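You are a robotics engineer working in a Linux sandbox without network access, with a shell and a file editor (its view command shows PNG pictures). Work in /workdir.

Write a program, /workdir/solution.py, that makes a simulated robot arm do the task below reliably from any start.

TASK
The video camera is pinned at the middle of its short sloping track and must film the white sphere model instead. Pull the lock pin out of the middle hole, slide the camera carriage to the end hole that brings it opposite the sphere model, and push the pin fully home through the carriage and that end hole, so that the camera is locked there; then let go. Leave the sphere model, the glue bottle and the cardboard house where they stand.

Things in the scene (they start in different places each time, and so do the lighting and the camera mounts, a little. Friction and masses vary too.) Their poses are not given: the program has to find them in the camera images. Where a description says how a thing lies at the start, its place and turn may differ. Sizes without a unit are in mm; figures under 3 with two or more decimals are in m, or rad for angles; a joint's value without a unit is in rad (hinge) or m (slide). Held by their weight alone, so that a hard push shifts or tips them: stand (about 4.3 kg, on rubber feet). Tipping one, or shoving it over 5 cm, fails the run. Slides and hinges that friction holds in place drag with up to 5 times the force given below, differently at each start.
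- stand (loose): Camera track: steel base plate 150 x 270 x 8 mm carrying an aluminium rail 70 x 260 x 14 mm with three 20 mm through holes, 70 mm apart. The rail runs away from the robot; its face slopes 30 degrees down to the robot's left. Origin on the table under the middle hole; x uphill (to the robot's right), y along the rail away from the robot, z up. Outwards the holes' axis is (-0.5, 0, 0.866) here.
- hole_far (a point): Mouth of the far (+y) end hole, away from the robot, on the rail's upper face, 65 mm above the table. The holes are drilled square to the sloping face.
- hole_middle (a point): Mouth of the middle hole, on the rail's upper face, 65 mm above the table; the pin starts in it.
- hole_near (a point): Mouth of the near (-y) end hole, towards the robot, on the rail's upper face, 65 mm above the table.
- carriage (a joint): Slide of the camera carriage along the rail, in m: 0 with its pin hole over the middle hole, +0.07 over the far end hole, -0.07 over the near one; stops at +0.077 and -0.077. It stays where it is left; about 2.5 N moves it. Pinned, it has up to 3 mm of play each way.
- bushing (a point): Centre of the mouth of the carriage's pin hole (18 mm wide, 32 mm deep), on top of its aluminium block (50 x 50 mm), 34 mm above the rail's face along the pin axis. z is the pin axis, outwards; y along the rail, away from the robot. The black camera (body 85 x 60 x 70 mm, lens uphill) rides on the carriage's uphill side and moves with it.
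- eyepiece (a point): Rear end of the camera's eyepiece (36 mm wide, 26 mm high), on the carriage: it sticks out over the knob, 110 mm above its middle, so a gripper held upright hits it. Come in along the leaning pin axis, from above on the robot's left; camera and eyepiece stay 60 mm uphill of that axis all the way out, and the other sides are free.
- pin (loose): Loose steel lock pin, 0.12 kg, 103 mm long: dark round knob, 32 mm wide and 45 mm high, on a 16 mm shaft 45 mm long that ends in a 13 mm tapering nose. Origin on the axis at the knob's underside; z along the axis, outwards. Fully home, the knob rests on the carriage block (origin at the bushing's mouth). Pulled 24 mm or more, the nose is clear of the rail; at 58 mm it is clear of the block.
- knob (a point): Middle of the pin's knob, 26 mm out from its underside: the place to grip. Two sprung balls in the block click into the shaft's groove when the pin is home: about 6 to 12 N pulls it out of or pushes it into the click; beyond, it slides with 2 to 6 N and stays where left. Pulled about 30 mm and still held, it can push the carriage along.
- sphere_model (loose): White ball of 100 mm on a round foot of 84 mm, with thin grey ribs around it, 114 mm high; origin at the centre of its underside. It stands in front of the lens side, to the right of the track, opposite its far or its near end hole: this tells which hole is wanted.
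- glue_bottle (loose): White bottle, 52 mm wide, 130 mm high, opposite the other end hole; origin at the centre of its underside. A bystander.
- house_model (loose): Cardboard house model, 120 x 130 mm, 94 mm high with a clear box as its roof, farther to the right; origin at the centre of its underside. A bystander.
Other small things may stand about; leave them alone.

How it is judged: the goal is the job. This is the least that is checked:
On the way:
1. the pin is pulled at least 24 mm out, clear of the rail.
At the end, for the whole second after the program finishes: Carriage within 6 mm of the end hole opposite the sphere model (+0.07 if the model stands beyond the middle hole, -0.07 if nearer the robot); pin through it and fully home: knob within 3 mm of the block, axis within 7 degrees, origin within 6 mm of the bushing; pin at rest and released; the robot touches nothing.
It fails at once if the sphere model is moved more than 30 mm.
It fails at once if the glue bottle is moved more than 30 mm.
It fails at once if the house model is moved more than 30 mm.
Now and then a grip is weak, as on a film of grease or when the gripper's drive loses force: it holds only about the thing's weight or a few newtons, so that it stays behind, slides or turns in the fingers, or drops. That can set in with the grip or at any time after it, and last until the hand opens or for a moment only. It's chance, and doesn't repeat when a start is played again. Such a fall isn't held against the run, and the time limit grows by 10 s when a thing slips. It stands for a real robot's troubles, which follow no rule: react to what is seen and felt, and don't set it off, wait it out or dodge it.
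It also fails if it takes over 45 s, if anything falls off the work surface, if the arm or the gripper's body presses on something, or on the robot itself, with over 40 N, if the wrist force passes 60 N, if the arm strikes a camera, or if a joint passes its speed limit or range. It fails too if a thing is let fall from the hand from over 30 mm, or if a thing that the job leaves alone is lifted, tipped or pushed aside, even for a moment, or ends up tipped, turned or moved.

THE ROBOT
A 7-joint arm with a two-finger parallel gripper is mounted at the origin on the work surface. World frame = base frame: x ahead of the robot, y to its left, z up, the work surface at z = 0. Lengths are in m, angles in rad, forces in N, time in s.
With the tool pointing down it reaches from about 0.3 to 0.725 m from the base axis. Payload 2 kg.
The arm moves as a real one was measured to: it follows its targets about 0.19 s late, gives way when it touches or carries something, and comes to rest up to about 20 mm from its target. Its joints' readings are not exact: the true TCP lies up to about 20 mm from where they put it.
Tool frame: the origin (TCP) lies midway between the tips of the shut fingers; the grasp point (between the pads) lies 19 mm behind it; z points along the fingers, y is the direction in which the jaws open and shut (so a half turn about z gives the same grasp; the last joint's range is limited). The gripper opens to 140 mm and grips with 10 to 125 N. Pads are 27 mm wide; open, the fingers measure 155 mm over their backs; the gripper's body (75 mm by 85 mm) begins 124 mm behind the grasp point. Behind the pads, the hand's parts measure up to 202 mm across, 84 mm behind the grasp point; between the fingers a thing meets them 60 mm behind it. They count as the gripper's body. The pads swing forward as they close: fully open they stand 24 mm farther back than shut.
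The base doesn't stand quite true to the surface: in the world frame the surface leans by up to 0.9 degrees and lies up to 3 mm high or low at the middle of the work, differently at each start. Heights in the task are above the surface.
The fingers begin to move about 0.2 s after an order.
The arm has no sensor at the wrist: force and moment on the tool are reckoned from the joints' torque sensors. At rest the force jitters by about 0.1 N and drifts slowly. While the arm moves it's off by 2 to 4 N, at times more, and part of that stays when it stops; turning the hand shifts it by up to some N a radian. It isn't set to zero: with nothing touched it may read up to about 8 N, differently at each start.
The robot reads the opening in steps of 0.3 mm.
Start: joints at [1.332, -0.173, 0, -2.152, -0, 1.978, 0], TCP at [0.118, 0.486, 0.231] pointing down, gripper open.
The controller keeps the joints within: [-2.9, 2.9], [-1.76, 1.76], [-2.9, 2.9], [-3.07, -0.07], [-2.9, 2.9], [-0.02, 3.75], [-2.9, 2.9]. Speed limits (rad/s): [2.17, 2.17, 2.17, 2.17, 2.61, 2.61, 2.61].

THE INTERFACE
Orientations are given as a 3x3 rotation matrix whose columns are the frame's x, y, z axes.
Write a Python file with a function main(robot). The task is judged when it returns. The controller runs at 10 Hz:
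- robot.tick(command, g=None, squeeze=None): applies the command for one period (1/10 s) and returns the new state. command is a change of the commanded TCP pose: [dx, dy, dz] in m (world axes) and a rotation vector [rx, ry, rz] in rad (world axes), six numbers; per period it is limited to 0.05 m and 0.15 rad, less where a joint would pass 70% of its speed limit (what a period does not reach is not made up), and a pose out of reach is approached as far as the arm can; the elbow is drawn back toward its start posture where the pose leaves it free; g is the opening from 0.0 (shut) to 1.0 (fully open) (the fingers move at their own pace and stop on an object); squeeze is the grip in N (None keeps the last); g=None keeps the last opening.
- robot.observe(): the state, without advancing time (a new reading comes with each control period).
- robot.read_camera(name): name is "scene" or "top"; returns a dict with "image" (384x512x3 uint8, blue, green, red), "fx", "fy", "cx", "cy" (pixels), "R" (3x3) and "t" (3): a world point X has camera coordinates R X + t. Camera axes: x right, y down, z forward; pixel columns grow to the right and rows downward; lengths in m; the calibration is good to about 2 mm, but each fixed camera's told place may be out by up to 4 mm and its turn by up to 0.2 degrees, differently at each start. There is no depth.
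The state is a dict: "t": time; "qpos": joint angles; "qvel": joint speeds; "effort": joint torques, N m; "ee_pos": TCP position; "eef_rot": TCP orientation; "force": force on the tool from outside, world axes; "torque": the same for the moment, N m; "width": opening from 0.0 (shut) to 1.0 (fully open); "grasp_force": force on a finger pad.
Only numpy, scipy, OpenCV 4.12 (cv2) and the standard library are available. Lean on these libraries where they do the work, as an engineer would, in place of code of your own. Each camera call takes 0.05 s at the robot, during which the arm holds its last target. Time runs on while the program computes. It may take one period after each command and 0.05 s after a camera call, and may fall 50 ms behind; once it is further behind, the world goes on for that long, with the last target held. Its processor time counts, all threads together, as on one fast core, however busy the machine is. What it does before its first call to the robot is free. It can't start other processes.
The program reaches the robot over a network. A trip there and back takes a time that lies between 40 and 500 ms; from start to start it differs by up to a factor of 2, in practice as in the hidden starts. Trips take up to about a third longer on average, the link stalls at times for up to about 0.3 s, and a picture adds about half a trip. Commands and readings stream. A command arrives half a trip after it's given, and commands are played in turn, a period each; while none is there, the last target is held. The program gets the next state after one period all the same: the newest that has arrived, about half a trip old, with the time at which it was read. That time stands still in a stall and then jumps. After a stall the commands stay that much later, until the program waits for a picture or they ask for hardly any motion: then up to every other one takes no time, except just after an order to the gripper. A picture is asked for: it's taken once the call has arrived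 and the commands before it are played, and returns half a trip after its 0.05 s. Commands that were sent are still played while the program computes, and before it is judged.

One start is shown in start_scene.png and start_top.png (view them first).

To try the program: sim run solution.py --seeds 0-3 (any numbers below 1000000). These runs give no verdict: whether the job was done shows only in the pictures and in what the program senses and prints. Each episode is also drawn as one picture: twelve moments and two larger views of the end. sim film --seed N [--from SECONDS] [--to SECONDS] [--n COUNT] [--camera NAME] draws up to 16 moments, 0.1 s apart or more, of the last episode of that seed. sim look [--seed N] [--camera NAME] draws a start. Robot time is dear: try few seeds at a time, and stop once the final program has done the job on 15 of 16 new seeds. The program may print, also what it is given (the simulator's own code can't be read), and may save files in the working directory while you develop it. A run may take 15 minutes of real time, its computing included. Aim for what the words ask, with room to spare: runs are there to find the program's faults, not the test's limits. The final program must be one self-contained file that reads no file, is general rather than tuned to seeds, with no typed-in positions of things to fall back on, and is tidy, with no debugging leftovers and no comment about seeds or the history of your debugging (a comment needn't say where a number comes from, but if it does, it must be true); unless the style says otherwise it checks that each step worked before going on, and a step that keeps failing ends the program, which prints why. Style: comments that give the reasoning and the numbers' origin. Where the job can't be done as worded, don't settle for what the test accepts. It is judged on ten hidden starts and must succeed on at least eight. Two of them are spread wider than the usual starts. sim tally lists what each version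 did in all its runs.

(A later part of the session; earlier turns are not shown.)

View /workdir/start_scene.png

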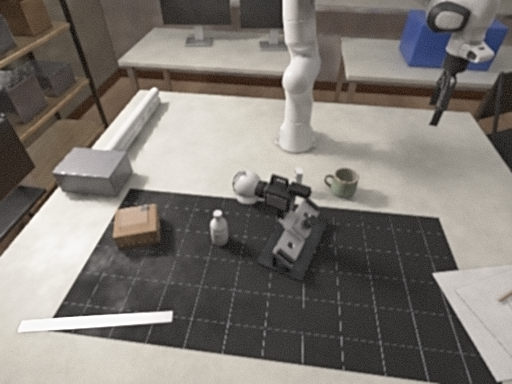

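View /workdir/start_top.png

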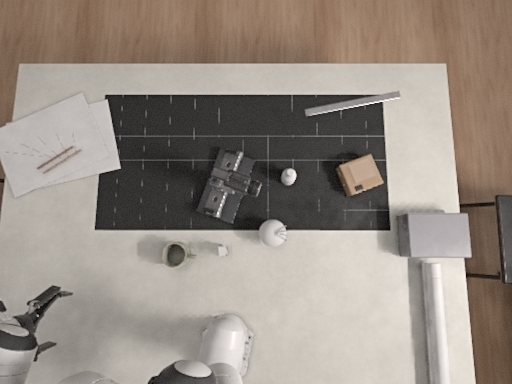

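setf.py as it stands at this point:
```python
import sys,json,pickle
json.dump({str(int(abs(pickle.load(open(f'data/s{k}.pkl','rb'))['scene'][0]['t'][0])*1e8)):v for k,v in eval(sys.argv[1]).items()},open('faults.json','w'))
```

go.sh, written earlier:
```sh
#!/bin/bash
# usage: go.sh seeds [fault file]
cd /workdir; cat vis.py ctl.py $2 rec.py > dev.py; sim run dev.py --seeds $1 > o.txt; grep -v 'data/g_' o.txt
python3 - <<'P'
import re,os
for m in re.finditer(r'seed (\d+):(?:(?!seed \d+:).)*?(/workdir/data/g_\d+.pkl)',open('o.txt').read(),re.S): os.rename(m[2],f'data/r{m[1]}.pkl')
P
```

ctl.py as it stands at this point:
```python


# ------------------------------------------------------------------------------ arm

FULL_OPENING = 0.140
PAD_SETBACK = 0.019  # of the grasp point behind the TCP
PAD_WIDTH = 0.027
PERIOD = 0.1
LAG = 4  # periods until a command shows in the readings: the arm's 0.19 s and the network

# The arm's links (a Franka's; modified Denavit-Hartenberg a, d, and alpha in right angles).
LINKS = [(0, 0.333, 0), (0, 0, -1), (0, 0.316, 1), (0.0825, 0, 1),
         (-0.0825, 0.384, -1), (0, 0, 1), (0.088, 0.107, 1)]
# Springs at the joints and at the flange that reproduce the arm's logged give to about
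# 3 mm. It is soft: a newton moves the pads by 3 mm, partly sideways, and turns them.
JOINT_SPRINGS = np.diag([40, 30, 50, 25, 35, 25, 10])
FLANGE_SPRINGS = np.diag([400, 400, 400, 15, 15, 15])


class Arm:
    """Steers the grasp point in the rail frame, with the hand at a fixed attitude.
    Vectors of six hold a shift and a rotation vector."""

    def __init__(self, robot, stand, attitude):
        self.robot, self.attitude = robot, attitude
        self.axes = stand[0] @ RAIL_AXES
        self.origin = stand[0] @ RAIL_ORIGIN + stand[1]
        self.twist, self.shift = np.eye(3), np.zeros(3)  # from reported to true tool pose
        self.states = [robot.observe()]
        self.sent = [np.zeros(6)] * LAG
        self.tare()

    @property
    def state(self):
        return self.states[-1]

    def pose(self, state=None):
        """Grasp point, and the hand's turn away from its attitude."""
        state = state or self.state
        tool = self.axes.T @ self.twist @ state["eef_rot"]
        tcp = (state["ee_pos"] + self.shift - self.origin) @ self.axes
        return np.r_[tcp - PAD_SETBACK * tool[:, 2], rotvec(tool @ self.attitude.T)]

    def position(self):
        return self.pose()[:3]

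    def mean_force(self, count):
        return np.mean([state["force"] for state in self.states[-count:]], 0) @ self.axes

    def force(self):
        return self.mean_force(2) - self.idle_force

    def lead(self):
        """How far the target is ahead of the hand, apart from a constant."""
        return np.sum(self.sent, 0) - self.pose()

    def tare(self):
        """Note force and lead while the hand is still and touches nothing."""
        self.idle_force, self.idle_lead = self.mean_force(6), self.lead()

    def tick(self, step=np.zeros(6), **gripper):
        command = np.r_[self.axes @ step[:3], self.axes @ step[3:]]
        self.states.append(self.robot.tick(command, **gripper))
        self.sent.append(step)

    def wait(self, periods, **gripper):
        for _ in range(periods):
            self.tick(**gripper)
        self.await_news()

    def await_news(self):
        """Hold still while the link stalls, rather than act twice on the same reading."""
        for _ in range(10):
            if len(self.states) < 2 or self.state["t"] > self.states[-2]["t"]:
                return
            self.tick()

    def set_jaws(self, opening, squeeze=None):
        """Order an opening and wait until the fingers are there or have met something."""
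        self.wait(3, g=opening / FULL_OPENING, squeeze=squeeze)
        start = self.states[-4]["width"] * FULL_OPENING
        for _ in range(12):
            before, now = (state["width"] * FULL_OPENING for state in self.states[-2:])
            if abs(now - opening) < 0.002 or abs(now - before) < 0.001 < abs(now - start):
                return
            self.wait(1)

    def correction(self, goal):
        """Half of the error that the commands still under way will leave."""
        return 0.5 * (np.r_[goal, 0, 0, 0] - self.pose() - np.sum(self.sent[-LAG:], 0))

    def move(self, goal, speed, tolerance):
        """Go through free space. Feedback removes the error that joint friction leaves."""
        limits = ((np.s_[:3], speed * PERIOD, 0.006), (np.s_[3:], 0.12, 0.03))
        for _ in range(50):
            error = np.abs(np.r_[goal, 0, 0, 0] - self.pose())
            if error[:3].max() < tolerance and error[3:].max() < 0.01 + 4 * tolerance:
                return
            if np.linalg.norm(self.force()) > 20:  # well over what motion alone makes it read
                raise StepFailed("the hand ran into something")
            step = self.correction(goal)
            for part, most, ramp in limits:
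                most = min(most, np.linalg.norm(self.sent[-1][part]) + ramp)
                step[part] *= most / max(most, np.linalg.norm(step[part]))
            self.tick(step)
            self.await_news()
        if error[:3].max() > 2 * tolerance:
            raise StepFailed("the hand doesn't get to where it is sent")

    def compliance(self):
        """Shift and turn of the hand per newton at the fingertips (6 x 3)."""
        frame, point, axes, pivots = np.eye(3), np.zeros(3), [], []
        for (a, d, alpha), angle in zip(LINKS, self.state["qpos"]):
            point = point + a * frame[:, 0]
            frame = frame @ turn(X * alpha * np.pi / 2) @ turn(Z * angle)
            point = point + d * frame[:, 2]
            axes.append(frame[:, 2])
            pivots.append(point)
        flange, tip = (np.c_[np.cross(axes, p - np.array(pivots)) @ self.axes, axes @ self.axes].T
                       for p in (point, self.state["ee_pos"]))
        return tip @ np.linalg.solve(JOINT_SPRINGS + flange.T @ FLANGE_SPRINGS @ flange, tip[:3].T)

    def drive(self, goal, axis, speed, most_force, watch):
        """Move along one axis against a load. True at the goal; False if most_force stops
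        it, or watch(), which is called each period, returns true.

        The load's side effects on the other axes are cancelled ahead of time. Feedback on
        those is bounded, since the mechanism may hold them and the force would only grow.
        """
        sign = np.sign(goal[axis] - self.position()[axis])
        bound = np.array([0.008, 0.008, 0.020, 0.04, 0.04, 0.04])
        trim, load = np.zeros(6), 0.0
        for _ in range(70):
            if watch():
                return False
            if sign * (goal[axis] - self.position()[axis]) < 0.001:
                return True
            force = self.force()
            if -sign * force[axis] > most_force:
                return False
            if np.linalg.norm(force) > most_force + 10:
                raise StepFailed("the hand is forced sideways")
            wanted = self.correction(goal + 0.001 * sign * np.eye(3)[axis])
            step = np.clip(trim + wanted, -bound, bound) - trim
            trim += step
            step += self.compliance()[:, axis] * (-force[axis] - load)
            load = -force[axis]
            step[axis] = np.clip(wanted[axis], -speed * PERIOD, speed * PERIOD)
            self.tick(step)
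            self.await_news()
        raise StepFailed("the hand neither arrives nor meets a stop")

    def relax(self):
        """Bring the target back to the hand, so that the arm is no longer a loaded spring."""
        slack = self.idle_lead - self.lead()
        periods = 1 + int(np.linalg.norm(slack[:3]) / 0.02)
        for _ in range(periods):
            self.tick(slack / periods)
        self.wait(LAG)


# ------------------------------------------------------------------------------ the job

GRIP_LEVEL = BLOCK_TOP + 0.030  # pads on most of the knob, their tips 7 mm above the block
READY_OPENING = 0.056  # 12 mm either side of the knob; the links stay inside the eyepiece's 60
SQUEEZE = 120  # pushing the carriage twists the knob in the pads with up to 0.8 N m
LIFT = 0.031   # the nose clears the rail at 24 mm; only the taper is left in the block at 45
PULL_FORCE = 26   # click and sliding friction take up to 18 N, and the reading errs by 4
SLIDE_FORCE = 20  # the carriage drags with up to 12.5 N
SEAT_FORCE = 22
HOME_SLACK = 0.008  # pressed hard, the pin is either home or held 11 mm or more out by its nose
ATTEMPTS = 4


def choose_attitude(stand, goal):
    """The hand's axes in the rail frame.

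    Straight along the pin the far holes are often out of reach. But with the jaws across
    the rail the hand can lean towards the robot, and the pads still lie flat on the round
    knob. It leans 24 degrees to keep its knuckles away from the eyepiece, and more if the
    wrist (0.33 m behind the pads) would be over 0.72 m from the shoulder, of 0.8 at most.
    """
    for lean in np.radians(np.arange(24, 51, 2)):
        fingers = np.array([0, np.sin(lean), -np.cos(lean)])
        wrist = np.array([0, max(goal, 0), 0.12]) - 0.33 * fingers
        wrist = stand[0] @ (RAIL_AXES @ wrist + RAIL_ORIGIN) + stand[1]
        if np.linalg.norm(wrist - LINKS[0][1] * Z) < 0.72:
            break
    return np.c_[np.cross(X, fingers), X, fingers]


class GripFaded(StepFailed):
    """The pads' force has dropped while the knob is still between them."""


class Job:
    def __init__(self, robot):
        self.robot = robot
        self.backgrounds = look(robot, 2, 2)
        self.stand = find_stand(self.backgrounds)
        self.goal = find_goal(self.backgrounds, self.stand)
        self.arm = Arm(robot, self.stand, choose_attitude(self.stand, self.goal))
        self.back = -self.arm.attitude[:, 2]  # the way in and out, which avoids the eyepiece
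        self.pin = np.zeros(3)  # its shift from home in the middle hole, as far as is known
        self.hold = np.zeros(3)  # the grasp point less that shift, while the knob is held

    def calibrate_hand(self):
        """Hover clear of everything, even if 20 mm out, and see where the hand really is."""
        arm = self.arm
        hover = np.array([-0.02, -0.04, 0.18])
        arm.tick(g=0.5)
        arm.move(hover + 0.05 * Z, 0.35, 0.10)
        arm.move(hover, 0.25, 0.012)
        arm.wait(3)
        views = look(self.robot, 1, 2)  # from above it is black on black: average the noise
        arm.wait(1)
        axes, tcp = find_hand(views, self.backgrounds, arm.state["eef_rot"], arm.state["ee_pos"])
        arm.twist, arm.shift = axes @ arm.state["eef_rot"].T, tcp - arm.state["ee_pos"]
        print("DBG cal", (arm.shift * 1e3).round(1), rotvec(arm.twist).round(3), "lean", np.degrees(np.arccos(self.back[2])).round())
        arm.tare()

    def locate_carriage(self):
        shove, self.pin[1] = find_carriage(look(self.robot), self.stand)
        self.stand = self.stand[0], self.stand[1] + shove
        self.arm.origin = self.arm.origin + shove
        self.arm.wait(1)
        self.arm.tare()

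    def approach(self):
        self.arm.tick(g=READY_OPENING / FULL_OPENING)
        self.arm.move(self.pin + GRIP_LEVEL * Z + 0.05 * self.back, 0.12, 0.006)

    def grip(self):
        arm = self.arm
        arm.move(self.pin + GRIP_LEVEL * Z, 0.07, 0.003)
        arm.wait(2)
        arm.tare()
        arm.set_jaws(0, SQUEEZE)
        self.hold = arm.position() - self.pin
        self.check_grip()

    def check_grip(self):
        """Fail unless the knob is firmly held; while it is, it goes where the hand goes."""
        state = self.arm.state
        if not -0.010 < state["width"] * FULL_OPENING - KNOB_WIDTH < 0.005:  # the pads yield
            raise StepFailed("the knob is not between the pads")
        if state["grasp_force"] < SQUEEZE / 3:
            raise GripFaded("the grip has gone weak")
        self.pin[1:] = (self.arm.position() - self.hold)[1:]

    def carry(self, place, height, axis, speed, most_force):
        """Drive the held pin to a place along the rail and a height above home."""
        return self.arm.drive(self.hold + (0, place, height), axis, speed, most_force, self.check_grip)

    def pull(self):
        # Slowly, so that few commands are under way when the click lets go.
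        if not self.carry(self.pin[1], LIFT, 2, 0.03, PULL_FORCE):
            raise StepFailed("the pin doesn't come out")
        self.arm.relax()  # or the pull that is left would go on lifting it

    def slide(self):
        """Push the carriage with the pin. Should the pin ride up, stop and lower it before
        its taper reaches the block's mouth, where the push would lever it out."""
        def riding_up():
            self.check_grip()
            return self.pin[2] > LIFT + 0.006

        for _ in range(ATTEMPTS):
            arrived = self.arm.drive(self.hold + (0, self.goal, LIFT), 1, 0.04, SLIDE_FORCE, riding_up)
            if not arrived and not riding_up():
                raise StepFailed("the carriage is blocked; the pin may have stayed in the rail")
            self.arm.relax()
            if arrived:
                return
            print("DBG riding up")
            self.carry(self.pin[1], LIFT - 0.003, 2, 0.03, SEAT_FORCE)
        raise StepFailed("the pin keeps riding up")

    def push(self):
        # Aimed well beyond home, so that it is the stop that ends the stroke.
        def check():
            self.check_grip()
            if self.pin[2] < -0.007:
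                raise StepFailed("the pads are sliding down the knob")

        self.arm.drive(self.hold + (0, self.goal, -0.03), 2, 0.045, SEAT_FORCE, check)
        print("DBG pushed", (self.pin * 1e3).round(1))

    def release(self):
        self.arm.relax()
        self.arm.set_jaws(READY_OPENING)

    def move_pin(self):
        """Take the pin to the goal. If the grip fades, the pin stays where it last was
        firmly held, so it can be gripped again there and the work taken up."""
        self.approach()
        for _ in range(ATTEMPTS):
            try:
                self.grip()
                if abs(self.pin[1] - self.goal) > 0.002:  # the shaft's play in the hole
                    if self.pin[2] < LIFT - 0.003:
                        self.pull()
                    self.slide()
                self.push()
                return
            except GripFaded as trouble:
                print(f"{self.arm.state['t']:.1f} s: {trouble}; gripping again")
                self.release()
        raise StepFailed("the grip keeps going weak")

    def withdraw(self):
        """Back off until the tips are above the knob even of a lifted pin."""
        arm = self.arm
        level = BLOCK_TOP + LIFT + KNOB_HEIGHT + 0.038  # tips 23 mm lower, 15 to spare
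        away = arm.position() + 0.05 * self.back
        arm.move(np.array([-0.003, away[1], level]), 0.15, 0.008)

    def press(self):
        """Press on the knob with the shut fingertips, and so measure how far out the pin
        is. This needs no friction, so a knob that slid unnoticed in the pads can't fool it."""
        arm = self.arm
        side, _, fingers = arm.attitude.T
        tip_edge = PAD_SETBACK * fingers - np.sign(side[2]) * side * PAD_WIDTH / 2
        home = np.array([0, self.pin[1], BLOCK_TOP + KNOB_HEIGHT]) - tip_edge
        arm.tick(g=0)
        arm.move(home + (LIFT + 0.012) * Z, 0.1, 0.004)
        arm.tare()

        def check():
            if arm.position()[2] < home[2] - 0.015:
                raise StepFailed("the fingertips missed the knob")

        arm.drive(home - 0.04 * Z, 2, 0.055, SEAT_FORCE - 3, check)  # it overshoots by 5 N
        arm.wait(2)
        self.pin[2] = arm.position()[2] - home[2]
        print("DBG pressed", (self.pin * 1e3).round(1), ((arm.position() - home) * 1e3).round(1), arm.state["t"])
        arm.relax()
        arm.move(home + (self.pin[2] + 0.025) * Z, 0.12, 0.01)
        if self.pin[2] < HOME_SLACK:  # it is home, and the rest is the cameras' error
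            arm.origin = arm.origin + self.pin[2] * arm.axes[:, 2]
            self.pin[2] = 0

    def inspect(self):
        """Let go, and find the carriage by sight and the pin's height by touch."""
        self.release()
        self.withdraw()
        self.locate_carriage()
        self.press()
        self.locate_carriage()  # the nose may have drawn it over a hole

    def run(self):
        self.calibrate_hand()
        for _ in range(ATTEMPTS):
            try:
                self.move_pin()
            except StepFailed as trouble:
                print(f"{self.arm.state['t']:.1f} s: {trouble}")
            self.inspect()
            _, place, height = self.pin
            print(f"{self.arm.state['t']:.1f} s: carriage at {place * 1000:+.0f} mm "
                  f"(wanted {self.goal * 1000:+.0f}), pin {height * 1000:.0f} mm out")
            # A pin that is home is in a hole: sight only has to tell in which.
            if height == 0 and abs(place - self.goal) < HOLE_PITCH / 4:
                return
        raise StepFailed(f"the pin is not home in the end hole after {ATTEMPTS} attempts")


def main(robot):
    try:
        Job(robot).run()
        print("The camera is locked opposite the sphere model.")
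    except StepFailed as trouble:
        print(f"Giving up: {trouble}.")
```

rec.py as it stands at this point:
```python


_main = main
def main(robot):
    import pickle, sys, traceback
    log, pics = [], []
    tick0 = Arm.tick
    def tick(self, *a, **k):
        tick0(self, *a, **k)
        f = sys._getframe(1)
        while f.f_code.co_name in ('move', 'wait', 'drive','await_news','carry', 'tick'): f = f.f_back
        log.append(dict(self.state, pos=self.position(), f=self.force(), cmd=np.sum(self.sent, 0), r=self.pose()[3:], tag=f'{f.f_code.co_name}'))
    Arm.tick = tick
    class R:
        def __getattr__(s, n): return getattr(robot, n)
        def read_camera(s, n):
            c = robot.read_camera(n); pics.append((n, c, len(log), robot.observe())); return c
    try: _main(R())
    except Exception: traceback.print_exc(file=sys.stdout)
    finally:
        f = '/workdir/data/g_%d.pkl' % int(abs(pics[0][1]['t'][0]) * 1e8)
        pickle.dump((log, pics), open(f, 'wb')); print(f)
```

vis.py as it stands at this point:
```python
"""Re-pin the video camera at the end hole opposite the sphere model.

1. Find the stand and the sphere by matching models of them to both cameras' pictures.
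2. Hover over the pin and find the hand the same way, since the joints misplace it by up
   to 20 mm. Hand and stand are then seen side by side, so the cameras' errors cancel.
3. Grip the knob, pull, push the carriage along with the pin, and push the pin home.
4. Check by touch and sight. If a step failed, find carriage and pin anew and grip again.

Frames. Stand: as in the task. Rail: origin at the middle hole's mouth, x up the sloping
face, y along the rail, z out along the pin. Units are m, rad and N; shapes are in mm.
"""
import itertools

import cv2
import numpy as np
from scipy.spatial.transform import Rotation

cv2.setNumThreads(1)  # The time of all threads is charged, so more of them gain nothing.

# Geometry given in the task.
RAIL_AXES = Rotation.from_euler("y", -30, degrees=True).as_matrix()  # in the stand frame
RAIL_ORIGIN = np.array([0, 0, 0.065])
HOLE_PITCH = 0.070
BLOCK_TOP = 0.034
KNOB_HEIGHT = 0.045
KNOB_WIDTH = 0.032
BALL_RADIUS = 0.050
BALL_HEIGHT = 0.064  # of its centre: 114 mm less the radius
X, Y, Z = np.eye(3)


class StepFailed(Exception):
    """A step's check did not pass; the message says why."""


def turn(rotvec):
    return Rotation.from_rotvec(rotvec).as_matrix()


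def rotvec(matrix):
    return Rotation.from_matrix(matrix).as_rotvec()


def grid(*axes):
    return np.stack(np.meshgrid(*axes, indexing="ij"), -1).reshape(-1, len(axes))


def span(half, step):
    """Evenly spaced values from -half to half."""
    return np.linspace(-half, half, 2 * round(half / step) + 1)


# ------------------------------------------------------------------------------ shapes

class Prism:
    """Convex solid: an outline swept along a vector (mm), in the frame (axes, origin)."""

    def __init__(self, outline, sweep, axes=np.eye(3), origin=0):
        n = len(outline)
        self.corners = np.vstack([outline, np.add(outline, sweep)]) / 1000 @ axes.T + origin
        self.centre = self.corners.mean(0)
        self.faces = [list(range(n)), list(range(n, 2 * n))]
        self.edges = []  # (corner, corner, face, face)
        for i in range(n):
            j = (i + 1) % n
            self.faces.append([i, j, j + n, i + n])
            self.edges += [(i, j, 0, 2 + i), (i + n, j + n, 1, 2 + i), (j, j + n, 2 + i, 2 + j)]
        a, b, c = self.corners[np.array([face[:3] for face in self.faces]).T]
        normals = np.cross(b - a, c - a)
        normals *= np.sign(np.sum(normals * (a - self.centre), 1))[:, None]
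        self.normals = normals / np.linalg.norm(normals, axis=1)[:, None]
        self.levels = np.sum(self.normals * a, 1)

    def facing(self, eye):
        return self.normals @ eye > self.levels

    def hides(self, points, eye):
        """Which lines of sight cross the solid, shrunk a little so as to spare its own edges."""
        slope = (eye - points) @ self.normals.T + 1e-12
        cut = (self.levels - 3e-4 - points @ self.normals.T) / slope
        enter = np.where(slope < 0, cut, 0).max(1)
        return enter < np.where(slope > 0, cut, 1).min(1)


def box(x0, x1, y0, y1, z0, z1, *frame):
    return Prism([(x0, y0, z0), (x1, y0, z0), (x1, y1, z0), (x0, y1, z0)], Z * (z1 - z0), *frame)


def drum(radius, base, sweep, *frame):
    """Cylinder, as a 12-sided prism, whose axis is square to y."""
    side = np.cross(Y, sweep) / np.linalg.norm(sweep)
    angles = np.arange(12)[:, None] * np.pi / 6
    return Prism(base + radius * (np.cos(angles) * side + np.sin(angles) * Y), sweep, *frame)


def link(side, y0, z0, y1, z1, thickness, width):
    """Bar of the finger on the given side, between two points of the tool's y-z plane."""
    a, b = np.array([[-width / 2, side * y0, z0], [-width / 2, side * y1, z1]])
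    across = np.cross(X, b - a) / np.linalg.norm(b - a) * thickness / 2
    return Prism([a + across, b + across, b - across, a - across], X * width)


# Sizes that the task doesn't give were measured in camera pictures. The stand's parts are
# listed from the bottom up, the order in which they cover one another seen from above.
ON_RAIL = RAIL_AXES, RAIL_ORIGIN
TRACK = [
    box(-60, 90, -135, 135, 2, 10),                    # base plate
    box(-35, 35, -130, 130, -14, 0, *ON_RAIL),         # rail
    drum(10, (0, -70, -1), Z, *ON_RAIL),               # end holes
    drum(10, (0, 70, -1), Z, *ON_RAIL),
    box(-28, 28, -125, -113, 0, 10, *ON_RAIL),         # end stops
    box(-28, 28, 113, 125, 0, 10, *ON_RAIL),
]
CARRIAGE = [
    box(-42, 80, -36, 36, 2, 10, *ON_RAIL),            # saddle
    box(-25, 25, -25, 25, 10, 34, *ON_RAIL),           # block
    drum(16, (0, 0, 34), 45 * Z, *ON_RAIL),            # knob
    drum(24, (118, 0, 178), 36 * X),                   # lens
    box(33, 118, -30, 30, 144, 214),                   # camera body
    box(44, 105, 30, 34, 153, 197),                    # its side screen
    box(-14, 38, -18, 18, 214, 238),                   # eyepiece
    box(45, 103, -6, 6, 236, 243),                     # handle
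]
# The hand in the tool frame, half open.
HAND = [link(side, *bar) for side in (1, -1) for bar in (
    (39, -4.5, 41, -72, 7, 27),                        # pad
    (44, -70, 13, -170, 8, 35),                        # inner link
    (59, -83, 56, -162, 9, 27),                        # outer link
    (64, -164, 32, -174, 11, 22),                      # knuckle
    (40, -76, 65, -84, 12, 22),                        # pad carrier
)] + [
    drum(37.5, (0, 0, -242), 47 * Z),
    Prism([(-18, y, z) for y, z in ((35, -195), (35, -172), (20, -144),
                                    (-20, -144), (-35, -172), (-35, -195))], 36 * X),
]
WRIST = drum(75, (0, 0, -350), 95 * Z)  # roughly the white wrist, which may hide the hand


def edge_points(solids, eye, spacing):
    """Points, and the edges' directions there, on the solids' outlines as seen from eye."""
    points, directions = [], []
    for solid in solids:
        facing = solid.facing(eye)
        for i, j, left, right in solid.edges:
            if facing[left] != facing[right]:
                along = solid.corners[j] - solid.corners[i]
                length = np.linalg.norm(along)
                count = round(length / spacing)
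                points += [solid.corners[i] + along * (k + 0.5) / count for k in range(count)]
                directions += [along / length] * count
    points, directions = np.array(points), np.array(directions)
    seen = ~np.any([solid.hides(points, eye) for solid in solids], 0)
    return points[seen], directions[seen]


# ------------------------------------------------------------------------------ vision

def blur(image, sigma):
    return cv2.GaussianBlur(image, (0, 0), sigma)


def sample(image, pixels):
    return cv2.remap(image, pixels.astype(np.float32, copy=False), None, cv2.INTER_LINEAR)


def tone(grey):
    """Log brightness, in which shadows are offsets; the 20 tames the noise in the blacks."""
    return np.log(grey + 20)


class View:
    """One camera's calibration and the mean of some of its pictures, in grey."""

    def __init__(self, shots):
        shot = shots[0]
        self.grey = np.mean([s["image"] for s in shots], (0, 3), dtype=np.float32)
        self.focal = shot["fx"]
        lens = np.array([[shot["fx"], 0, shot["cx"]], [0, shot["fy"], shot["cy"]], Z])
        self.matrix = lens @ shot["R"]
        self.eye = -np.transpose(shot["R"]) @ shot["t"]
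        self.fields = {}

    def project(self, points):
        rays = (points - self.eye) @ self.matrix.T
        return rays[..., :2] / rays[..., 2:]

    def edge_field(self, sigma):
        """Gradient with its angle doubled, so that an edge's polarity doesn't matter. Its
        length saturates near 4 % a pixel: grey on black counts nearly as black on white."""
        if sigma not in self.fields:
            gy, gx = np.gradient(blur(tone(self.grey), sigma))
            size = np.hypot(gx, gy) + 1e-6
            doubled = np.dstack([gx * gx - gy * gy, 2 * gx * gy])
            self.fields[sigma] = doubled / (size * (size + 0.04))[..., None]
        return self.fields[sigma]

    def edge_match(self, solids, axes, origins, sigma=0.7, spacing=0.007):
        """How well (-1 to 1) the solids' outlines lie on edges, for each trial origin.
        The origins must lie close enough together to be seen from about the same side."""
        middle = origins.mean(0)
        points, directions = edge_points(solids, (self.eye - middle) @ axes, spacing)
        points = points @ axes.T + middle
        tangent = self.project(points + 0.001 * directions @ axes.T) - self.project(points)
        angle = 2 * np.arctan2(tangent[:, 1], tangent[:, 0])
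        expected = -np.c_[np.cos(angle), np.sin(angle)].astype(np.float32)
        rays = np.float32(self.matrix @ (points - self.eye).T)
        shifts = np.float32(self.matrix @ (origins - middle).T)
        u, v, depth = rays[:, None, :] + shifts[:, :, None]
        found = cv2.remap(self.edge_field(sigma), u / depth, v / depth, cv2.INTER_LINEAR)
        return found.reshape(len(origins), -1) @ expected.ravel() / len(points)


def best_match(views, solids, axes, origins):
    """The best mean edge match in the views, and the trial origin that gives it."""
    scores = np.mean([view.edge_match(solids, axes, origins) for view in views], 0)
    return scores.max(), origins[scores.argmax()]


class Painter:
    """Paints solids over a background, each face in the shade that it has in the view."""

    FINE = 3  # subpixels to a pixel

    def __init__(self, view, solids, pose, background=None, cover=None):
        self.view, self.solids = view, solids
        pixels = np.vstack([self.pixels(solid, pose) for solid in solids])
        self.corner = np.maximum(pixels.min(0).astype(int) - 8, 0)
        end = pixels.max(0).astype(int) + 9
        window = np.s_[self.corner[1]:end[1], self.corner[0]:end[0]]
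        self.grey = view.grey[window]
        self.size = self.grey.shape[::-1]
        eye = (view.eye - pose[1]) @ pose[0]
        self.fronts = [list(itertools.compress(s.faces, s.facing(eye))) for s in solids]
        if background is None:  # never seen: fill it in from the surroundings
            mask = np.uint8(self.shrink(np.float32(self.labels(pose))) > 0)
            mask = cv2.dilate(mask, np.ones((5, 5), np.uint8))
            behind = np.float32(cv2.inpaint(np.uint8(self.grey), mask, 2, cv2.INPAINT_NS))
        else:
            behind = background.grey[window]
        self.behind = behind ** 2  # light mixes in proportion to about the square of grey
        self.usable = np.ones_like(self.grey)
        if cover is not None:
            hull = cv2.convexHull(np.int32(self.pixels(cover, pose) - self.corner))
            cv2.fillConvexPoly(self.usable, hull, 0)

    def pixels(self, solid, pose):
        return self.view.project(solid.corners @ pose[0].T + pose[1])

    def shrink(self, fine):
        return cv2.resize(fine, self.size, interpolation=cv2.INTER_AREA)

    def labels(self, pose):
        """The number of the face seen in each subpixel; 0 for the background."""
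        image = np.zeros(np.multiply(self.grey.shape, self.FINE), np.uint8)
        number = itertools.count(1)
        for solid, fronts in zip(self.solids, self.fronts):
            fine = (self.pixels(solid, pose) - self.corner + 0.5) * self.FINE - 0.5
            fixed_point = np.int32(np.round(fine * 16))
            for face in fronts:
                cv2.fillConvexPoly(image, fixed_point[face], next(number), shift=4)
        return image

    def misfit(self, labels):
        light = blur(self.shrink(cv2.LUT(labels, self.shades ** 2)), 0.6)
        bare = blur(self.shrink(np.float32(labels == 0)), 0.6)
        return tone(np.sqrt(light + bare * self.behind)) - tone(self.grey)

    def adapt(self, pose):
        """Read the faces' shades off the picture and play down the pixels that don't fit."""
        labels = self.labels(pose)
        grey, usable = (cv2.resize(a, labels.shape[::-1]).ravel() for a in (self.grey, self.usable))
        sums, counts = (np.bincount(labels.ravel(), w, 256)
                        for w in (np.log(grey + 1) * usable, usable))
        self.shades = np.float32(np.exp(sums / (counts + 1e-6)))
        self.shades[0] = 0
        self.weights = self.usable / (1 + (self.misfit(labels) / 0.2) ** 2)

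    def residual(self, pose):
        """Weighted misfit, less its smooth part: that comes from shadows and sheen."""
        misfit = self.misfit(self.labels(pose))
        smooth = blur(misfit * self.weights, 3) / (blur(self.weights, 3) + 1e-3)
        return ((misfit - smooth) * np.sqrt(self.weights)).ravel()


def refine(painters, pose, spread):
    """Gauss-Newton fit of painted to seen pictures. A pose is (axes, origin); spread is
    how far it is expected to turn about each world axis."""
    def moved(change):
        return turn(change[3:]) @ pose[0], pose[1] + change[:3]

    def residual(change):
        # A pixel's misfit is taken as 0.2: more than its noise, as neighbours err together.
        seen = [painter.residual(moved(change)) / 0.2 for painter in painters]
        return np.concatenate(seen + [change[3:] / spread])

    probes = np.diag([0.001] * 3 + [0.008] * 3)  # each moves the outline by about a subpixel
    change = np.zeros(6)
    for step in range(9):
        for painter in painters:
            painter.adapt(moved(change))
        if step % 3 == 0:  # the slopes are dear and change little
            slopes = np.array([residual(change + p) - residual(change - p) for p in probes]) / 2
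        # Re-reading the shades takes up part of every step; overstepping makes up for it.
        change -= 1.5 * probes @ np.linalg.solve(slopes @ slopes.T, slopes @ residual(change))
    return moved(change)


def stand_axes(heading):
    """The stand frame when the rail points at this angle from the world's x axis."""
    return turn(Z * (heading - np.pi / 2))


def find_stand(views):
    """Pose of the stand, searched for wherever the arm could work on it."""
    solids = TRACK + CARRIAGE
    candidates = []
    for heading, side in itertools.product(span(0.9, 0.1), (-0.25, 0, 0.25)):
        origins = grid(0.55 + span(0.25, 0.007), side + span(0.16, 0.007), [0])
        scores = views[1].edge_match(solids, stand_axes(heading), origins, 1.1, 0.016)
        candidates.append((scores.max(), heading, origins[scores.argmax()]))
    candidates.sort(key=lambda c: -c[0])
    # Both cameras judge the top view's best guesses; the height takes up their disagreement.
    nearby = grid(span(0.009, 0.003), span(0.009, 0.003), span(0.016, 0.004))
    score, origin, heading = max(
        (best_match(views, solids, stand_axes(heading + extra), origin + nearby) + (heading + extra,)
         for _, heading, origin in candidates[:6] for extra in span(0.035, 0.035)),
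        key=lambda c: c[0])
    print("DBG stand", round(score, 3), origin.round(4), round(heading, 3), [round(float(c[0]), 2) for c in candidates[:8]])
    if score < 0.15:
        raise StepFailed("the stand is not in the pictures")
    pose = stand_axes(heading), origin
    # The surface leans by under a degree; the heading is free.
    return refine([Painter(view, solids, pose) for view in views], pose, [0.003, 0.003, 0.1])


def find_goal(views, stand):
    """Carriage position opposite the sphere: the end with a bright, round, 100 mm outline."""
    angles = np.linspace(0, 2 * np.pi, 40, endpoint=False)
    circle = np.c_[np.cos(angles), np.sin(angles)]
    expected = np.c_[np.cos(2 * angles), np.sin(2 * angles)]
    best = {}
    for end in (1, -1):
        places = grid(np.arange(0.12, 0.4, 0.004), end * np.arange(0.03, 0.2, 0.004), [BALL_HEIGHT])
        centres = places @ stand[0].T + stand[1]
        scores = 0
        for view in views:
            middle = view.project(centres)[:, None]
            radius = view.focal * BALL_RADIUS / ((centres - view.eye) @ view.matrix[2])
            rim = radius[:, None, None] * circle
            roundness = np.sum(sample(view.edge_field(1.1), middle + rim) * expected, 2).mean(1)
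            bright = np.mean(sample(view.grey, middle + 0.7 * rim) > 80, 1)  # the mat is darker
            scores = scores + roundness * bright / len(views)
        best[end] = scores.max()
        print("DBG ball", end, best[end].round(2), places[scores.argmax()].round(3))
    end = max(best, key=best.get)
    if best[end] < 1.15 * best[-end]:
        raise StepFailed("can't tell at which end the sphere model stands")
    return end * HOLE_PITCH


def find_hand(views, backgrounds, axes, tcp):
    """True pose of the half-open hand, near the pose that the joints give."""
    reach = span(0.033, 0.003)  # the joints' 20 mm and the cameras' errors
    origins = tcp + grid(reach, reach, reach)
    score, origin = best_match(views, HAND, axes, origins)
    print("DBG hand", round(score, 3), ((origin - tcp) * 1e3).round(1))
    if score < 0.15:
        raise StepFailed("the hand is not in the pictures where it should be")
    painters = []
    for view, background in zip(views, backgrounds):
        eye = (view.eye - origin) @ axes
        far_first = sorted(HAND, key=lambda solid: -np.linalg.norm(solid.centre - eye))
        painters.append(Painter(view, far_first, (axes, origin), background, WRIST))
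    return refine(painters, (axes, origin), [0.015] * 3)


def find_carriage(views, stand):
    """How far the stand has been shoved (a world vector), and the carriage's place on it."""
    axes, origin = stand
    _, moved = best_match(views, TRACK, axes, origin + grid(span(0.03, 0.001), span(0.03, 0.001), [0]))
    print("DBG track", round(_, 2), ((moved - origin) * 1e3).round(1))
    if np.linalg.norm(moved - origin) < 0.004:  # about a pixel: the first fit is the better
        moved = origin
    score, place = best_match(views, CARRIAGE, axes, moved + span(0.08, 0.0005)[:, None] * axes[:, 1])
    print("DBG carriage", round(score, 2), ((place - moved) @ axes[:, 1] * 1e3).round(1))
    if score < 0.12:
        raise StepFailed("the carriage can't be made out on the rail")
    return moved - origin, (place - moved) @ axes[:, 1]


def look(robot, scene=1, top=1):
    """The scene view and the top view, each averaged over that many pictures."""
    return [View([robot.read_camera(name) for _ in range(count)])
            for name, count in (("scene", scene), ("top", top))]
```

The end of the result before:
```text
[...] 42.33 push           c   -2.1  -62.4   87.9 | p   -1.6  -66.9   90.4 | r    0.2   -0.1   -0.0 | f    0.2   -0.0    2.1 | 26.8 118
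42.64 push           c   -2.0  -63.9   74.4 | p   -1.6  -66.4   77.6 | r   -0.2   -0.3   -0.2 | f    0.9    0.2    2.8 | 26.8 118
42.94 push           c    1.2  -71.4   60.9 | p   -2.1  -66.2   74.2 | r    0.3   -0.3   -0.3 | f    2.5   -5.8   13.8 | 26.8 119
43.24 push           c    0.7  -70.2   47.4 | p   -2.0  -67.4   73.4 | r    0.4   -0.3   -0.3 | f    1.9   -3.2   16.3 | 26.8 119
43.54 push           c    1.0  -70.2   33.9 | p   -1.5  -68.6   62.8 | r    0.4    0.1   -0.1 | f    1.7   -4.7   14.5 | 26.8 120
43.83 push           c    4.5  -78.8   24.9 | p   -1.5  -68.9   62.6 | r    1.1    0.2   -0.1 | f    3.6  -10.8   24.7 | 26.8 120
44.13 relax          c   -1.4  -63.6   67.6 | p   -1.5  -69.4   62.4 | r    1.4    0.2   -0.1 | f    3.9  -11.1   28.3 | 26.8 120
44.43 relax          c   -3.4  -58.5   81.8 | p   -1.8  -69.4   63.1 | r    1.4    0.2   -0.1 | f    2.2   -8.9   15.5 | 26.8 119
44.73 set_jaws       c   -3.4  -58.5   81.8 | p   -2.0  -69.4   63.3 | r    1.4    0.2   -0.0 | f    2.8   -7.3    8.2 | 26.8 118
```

```bash
cd /workdir; python3 - <<'E'
import pickle,numpy as np,glob
for f in sorted(glob.glob('data/r*.pkl')):
    L=pickle.load(open(f,'rb'))[0];v=[abs(b['pos'][1]-a['pos'][1])/(b['t']-a['t']) for a,b in zip(L,L[1:]) if b['tag']=='slide' and b['t']>a['t']]
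    print(f,'vmax',round(max(v),3),'fy',round(max(abs(s['f'][1]) for s in L if s['tag']=='slide'),1),'pull',round(max(-s['f'][2] for s in L if s['tag']=='pull'),1),'z',np.round([g(s['pos'][2]*1e3 for s in L if s['tag']=='slide')-[s for s in L if s['tag']=='pull'][0]['pos'][2]*1e3 for g in(min,max)],1),'free',round(max(np.linalg.norm(s['f']) for s in L if s['tag']=='calibrate_hand'),1))
s=open('ctl.py').read()
s=s.replace("trim, load = np.zeros(6), 0.0","trim, load = np.zeros(6), -self.force()[axis]")
s=s.replace("for _ in range(70):","for _ in range(55):")
s=s.replace('''    def mean_force(self''','''    def velocity(self):
        earlier = next(s for s in self.states[::-1] if s["t"] < self.state["t"] - 0.8 * PERIOD)
        return (self.position() - self.pose(earlier)[:3]) / (self.state["t"] - earlier["t"])

    def mean_force(self''')
s=s.replace('''if error[:3].max() < tolerance and error[3:].max() < 0.01 + 4 * tolerance:''','''if np.all(error[:3] < tolerance) and error[3:].max() < 0.01 + 4 * np.max(tolerance):''')
s=s.replace("if error[:3].max() > 2 * tolerance:","if np.any(error[:3] / tolerance > 2):")
s=s.replace("LIFT = 0.031","LIFT = 0.030").replace("ATTEMPTS = 4\n","LATE = 37  # s; after this, the check by pressing would not fit into the 45 s\nATTEMPTS = 8\n")
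a=s.index('    def approach(self):');b=s.index('def main(robot)')
s=s[:a]+'''    def approach(self):
        self.arm.tick(g=READY_OPENING / FULL_OPENING)
        self.arm.move(self.pin + GRIP_LEVEL * Z + 0.05 * self.back, 0.12, (0.005, 0.01, 0.01))

    def grip(self):
        arm = self.arm
        arm.move(self.pin + GRIP_LEVEL * Z, 0.07, (0.004, 0.0045, 0.003))
        arm.wait(2)
        arm.tare()
        arm.set_jaws(0, SQUEEZE)
        self.hold = arm.position() - self.pin
        self.check_grip()

    def check_grip(self):
        """Fail unless the knob is firmly held; while it is, it goes where the hand goes."""
        state = self.arm.state
        if not -0.010 < state["width"] * FULL_OPENING - KNOB_WIDTH < 0.005:  # the pads yield
            raise StepFailed("the knob is not between the pads")
        if state["grasp_force"] < SQUEEZE / 3:
            raise GripFaded("the grip has gone weak")
        self.pin[1:] = (self.arm.position() - self.hold)[1:]

    def set_height(self, height, most_force):
        """Draw the held pin out or in: slowly, so that few commands are under way when the
        click lets go. The arm is then relaxed, or the pull left in it would go on lifting."""
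        goal = self.hold + (0, self.pin[1], height)
        arrived = self.arm.drive(goal, 2, 0.03, most_force, self.check_grip)
        self.arm.relax()
        self.check_grip()
        return arrived

    def pull(self):
        if self.pin[2] < LIFT - 0.003 and not self.set_height(LIFT, PULL_FORCE):
            raise StepFailed("the pin doesn't come out")
        if self.pin[2] > LIFT + 0.005:  # it leapt out of a stiff click
            self.set_height(LIFT, LOWER_FORCE)

    def slide(self):
        """Push the carriage along with the pin. A knob that has shifted in the pads can turn
        in them, and the push then levers the pin out of the block: stop at the first sign."""
        speed = 0.04

        def riding_up():
            self.check_grip()
            if abs(self.arm.velocity()[1]) > 1.7 * speed:  # the loaded arm springs forward
                raise StepFailed("the knob slipped in the pads")
            return self.pin[2] > LIFT + 0.008

        # The carriage trails the pin by the 1 mm of play in the bushing.
        place = self.goal + 0.001 * np.sign(self.goal - self.pin[1])
        arrived = self.arm.drive(self.hold + (0, place, LIFT), 1, speed, SLIDE_FORCE, riding_up)
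        if not arrived and not riding_up():
            raise StepFailed("the carriage is blocked; the pin may have stayed in the rail")
        self.arm.relax()
        if not arrived:
            self.set_height(LIFT, LOWER_FORCE)
            raise StepFailed("the pin rode up")

    def push(self):
        """Push the pin in, aiming well beyond home so that it is the stop that ends the stroke."""
        def too_deep():
            self.check_grip()
            return self.pin[2] < -0.005

        self.arm.drive(self.hold + (0, self.goal, -0.03), 2, 0.045, SEAT_FORCE, too_deep)
        print("DBG pushed", (self.pin * 1e3).round(1))
        if abs(self.pin[2]) > 0.004:
            raise StepFailed(f"the push ended {self.pin[2] * 1000:+.0f} mm from home")

    def release(self):
        self.arm.relax()
        self.arm.set_jaws(READY_OPENING)

    def over_knob(self, height):
        """Grasp point that puts the shut tips' lower edge this far above a knob that is home."""
        side, _, fingers = self.arm.attitude.T
        tip_edge = PAD_SETBACK * fingers - np.sign(side[2]) * side * PAD_WIDTH / 2
        return np.array([0, self.pin[1], BLOCK_TOP + KNOB_HEIGHT + height]) - tip_edge

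    def withdraw(self):
        """Back off until the tips are above the knob even of a lifted pin."""
        self.arm.move(self.over_knob(LIFT + 0.02) - 0.003 * Y, 0.15, (0.005, 0.005, 0.008))

    def press(self):
        """Press on the knob with the shut fingertips, and so measure how far out the pin
        is. This needs no friction, so a knob that slid unnoticed in the pads can't fool it."""
        arm = self.arm
        home = self.over_knob(0)
        arm.wait(2, g=0)
        arm.tare()

        def missed():
            return arm.position()[2] < home[2] - 0.012

        arm.drive(home - 0.04 * Z, 2, 0.055, PRESS_FORCE, missed)
        arm.wait(2)
        height = arm.position()[2] - home[2]
        print("DBG pressed", ((arm.position() - home) * 1e3).round(1), arm.state["t"])
        if missed():
            raise StepFailed("the knob is not on the carriage")
        arm.relax()
        arm.move(self.over_knob(height + 0.03), 0.12, 0.012)
        if height < HOME_SLACK:  # it is home, and the rest is the cameras' error
            arm.origin = arm.origin + height * arm.axes[:, 2]
            height = 0
        self.pin[2] = height

    def attempt(self):
        """One grip's worth of work. True if the job is done; otherwise the pin has been
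        found anew and the open hand is ready for the next grip."""
        arm, trouble = self.arm, None
        try:
            self.grip()
            self.pull()
            self.slide()
            self.push()
        except StepFailed as failure:
            trouble = failure
            print(f"{arm.state['t']:.1f} s: {trouble}")
        self.release()
        self.locate_carriage()
        hole = HOLE_PITCH * round(self.pin[1] / HOLE_PITCH)

        if abs(self.pin[1] - hole) > 0.010:  # between holes the pin can only be lifted
            self.pin[2] = LIFT
            return False
        strayed = abs((arm.position() - self.hold - self.pin)[2])
        if isinstance(trouble, GripFaded) and strayed < 0.005 and hole != self.goal:
            return False  # whether or not the pin followed the hand, its height is known

        self.withdraw()
        if trouble is None and hole == self.goal and arm.state["t"] > LATE:
            return True
        self.press()
        print(f"{arm.state['t']:.1f} s: carriage at {self.pin[1] * 1000:+.0f} mm "
              f"(wanted {self.goal * 1000:+.0f}), pin {self.pin[2] * 1000:.0f} mm out")
        if self.pin[2] == 0 and hole == self.goal:
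            return True
        self.locate_carriage()  # the nose may have drawn it over the hole
        self.approach()
        return False

    def run(self):
        self.calibrate_hand()
        self.approach()
        if not any(self.attempt() for _ in range(ATTEMPTS)):
            raise StepFailed(f"the pin is not home in the end hole after {ATTEMPTS} grips")


'''+s[b:]
s=s.replace("SEAT_FORCE = 22\n","LOWER_FORCE = 9  # beyond the click the pin slides with up to 6 N\nSEAT_FORCE = 22  # through the click, while the nose draws the carriage over the hole\nPRESS_FORCE = 18  # the same, as the commands under way add about 6 N at the higher speed\n")
open('ctl.py','w').write(s)
s=open('vis.py').read();s=s.replace("< 0.004:  # about a pixel: the first fit is the better","< 0.006:  # under two pixels: the first fit is the better");open('vis.py','w').write(s)
s=open('rec.py').read();s=s.replace("'carry'","'set_height'");open('rec.py','w').write(s)
E
python3 setf.py "{4:('pull',9,6,0),6:('slide',12,4,0),7:('slide',20,99,0),9:('pull',1,99,0)}"; bash go.sh 4,6,7,9 fault.py | grep -v -e ball -e 'DBG stand' -e 'DBG hand'
```

```text
seed 4: ran (27.43 s, 0.99 s of it while the program computed)
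  peaks (forces smoothed over 0.04 s; joint_speed as a share of its limit): {'wrist_N': 25.08, 'joint_speed': 0.37}
  printed:
    FAULT ['pull', 9, 6, 0]
    DBG cal [-10.6   5.   -8.1] [0.003 0.036 0.022] lean 24.0
    DBG pushed [ 0.  72.2  2.7]
    DBG track 0.36 [3. 0. 0.]
    DBG carriage 0.22 71.5
    DBG pressed [ 0.  71.5  3. ] [-2.3  2.8  3. ] 24.1667
    DBG track 0.34 [3. 0. 0.]
    DBG carriage 0.2 71.5
    26.0 s: carriage at +71 mm (wanted +70), pin 0 mm out
    The camera is locked opposite the sphere model.
seed 6: stopped at 45.00 s: out of time (45.0 s, 0.94 s of it while the program computed)
  peaks (forces smoothed over 0.04 s; joint_speed as a share of its limit): {'wrist_N': 32.38, 'joint_speed': 0.39}
  printed:
    FAULT ['slide', 12, 4, 0]
    DBG cal [-10.5   4.3 -13. ] [ 0.005 -0.004 -0.004] lean 24.0
    DBG pushed [  0.  -65.9  27.3]
    DBG track 0.37 [0. 0. 0.]
    DBG carriage 0.21 -45.0
    DBG pressed [  0.  -45.   22.1] [-1.  12.5 22.1] 24.8833
    DBG track 0.36 [0. 0. 0.]
    DBG carriage 0.22 -43.0
    27.3 s: carriage at -43 mm (wanted -70), pin 22 mm out
    DBG pushed [  0.  -69.1  -1.8]
    DBG track 0.37 [1. 0. 0.]
    DBG carriage 0.23 -67.5
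seed 7: ran (49.98 s, 0.93 s of it while the program computed)
  peaks (forces smoothed over 0.04 s; joint_speed as a share of its limit): {'wrist_N': 30.06, 'joint_speed': 0.38}
  printed:
    FAULT ['slide', 20, 99, 0]
    DBG cal [-10.8   5.4 -10.8] [0.003 0.022 0.01 ] lean 24.0
    10.6 s: the grip has gone weak; gripping again
    20.8 s: the pads are sliding down the knob
    DBG track 0.3 [2. 0. 0.]
    DBG carriage 0.2 44.5
    DBG pressed [ 0.  44.5 21.5] [ 1.1 -7.8 21.5] 26.6667
    DBG track 0.31 [0. 1. 0.]
    DBG carriage 0.2 44.5
    28.8 s: carriage at +45 mm (wanted +70), pin 22 mm out
    DBG pushed [ 0.  67.8  1.4]
    DBG track 0.3 [1. 0. 0.]
    DBG carriage 0.21 69.5
    DBG pressed [ 0.  69.5 -0.2] [-1.6  2.  -0.2] 46.3917
    DBG track 0.31 [2. 0. 0.]
    DBG carriage 0.21 69.5
    48.5 s: carriage at +70 mm (wanted +70), pin 0 mm out
    The camera is locked opposite the sphere model.
seed 9: stopped at 55.00 s: out of time (55.0 s, 0.97 s of it while the program computed)
  peaks (forces smoothed over 0.04 s; joint_speed as a share of its limit): {'wrist_N': 29.08, 'joint_speed': 0.4}
  printed:
    FAULT ['pull', 1, 99, 0]
    DBG cal [-4.4  1.1 -5.4] [-0.007 -0.001 -0.011] lean 24.0
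    17.6 s: the pads are sliding down the knob
    DBG track 0.31 [0. 0. 0.]
    DBG carriage 0.22 -58.5
    DBG pressed [  0.  -58.5  19.1] [-4.9 10.  19.1] 24.025
    DBG track 0.29 [2. 0. 0.]
    DBG carriage 0.22 -58.5
    26.3 s: carriage at -58 mm (wanted -70), pin 19 mm out
    DBG pushed [  0.  -64.8  11.3]
    DBG track 0.31 [1. 0. 0.]
    DBG carriage 0.23 -62.0
    DBG pressed [  0.  -62.   14.3] [-1.7  0.1 14.3] 45.175
    DBG track 0.32 [1. 0. 0.]
    DBG carriage 0.24 -63.0
    47.0 s: carriage at -63 mm (wanted -70), pin 14 mm out
seed 4 drawn, picture: /workdir/pics/film_34_4.png
seed 6 drawn, picture: /workdir/pics/film_34_6.png
seed 7 drawn, picture: /workdir/pics/film_34_7.png
seed 9 drawn, picture: /workdir/pics/film_34_9.png
4 run
Traceback (most recent call last):
  File "<stdin>", line 4, in <module>
ValueError: max() iterable argument is empty
```

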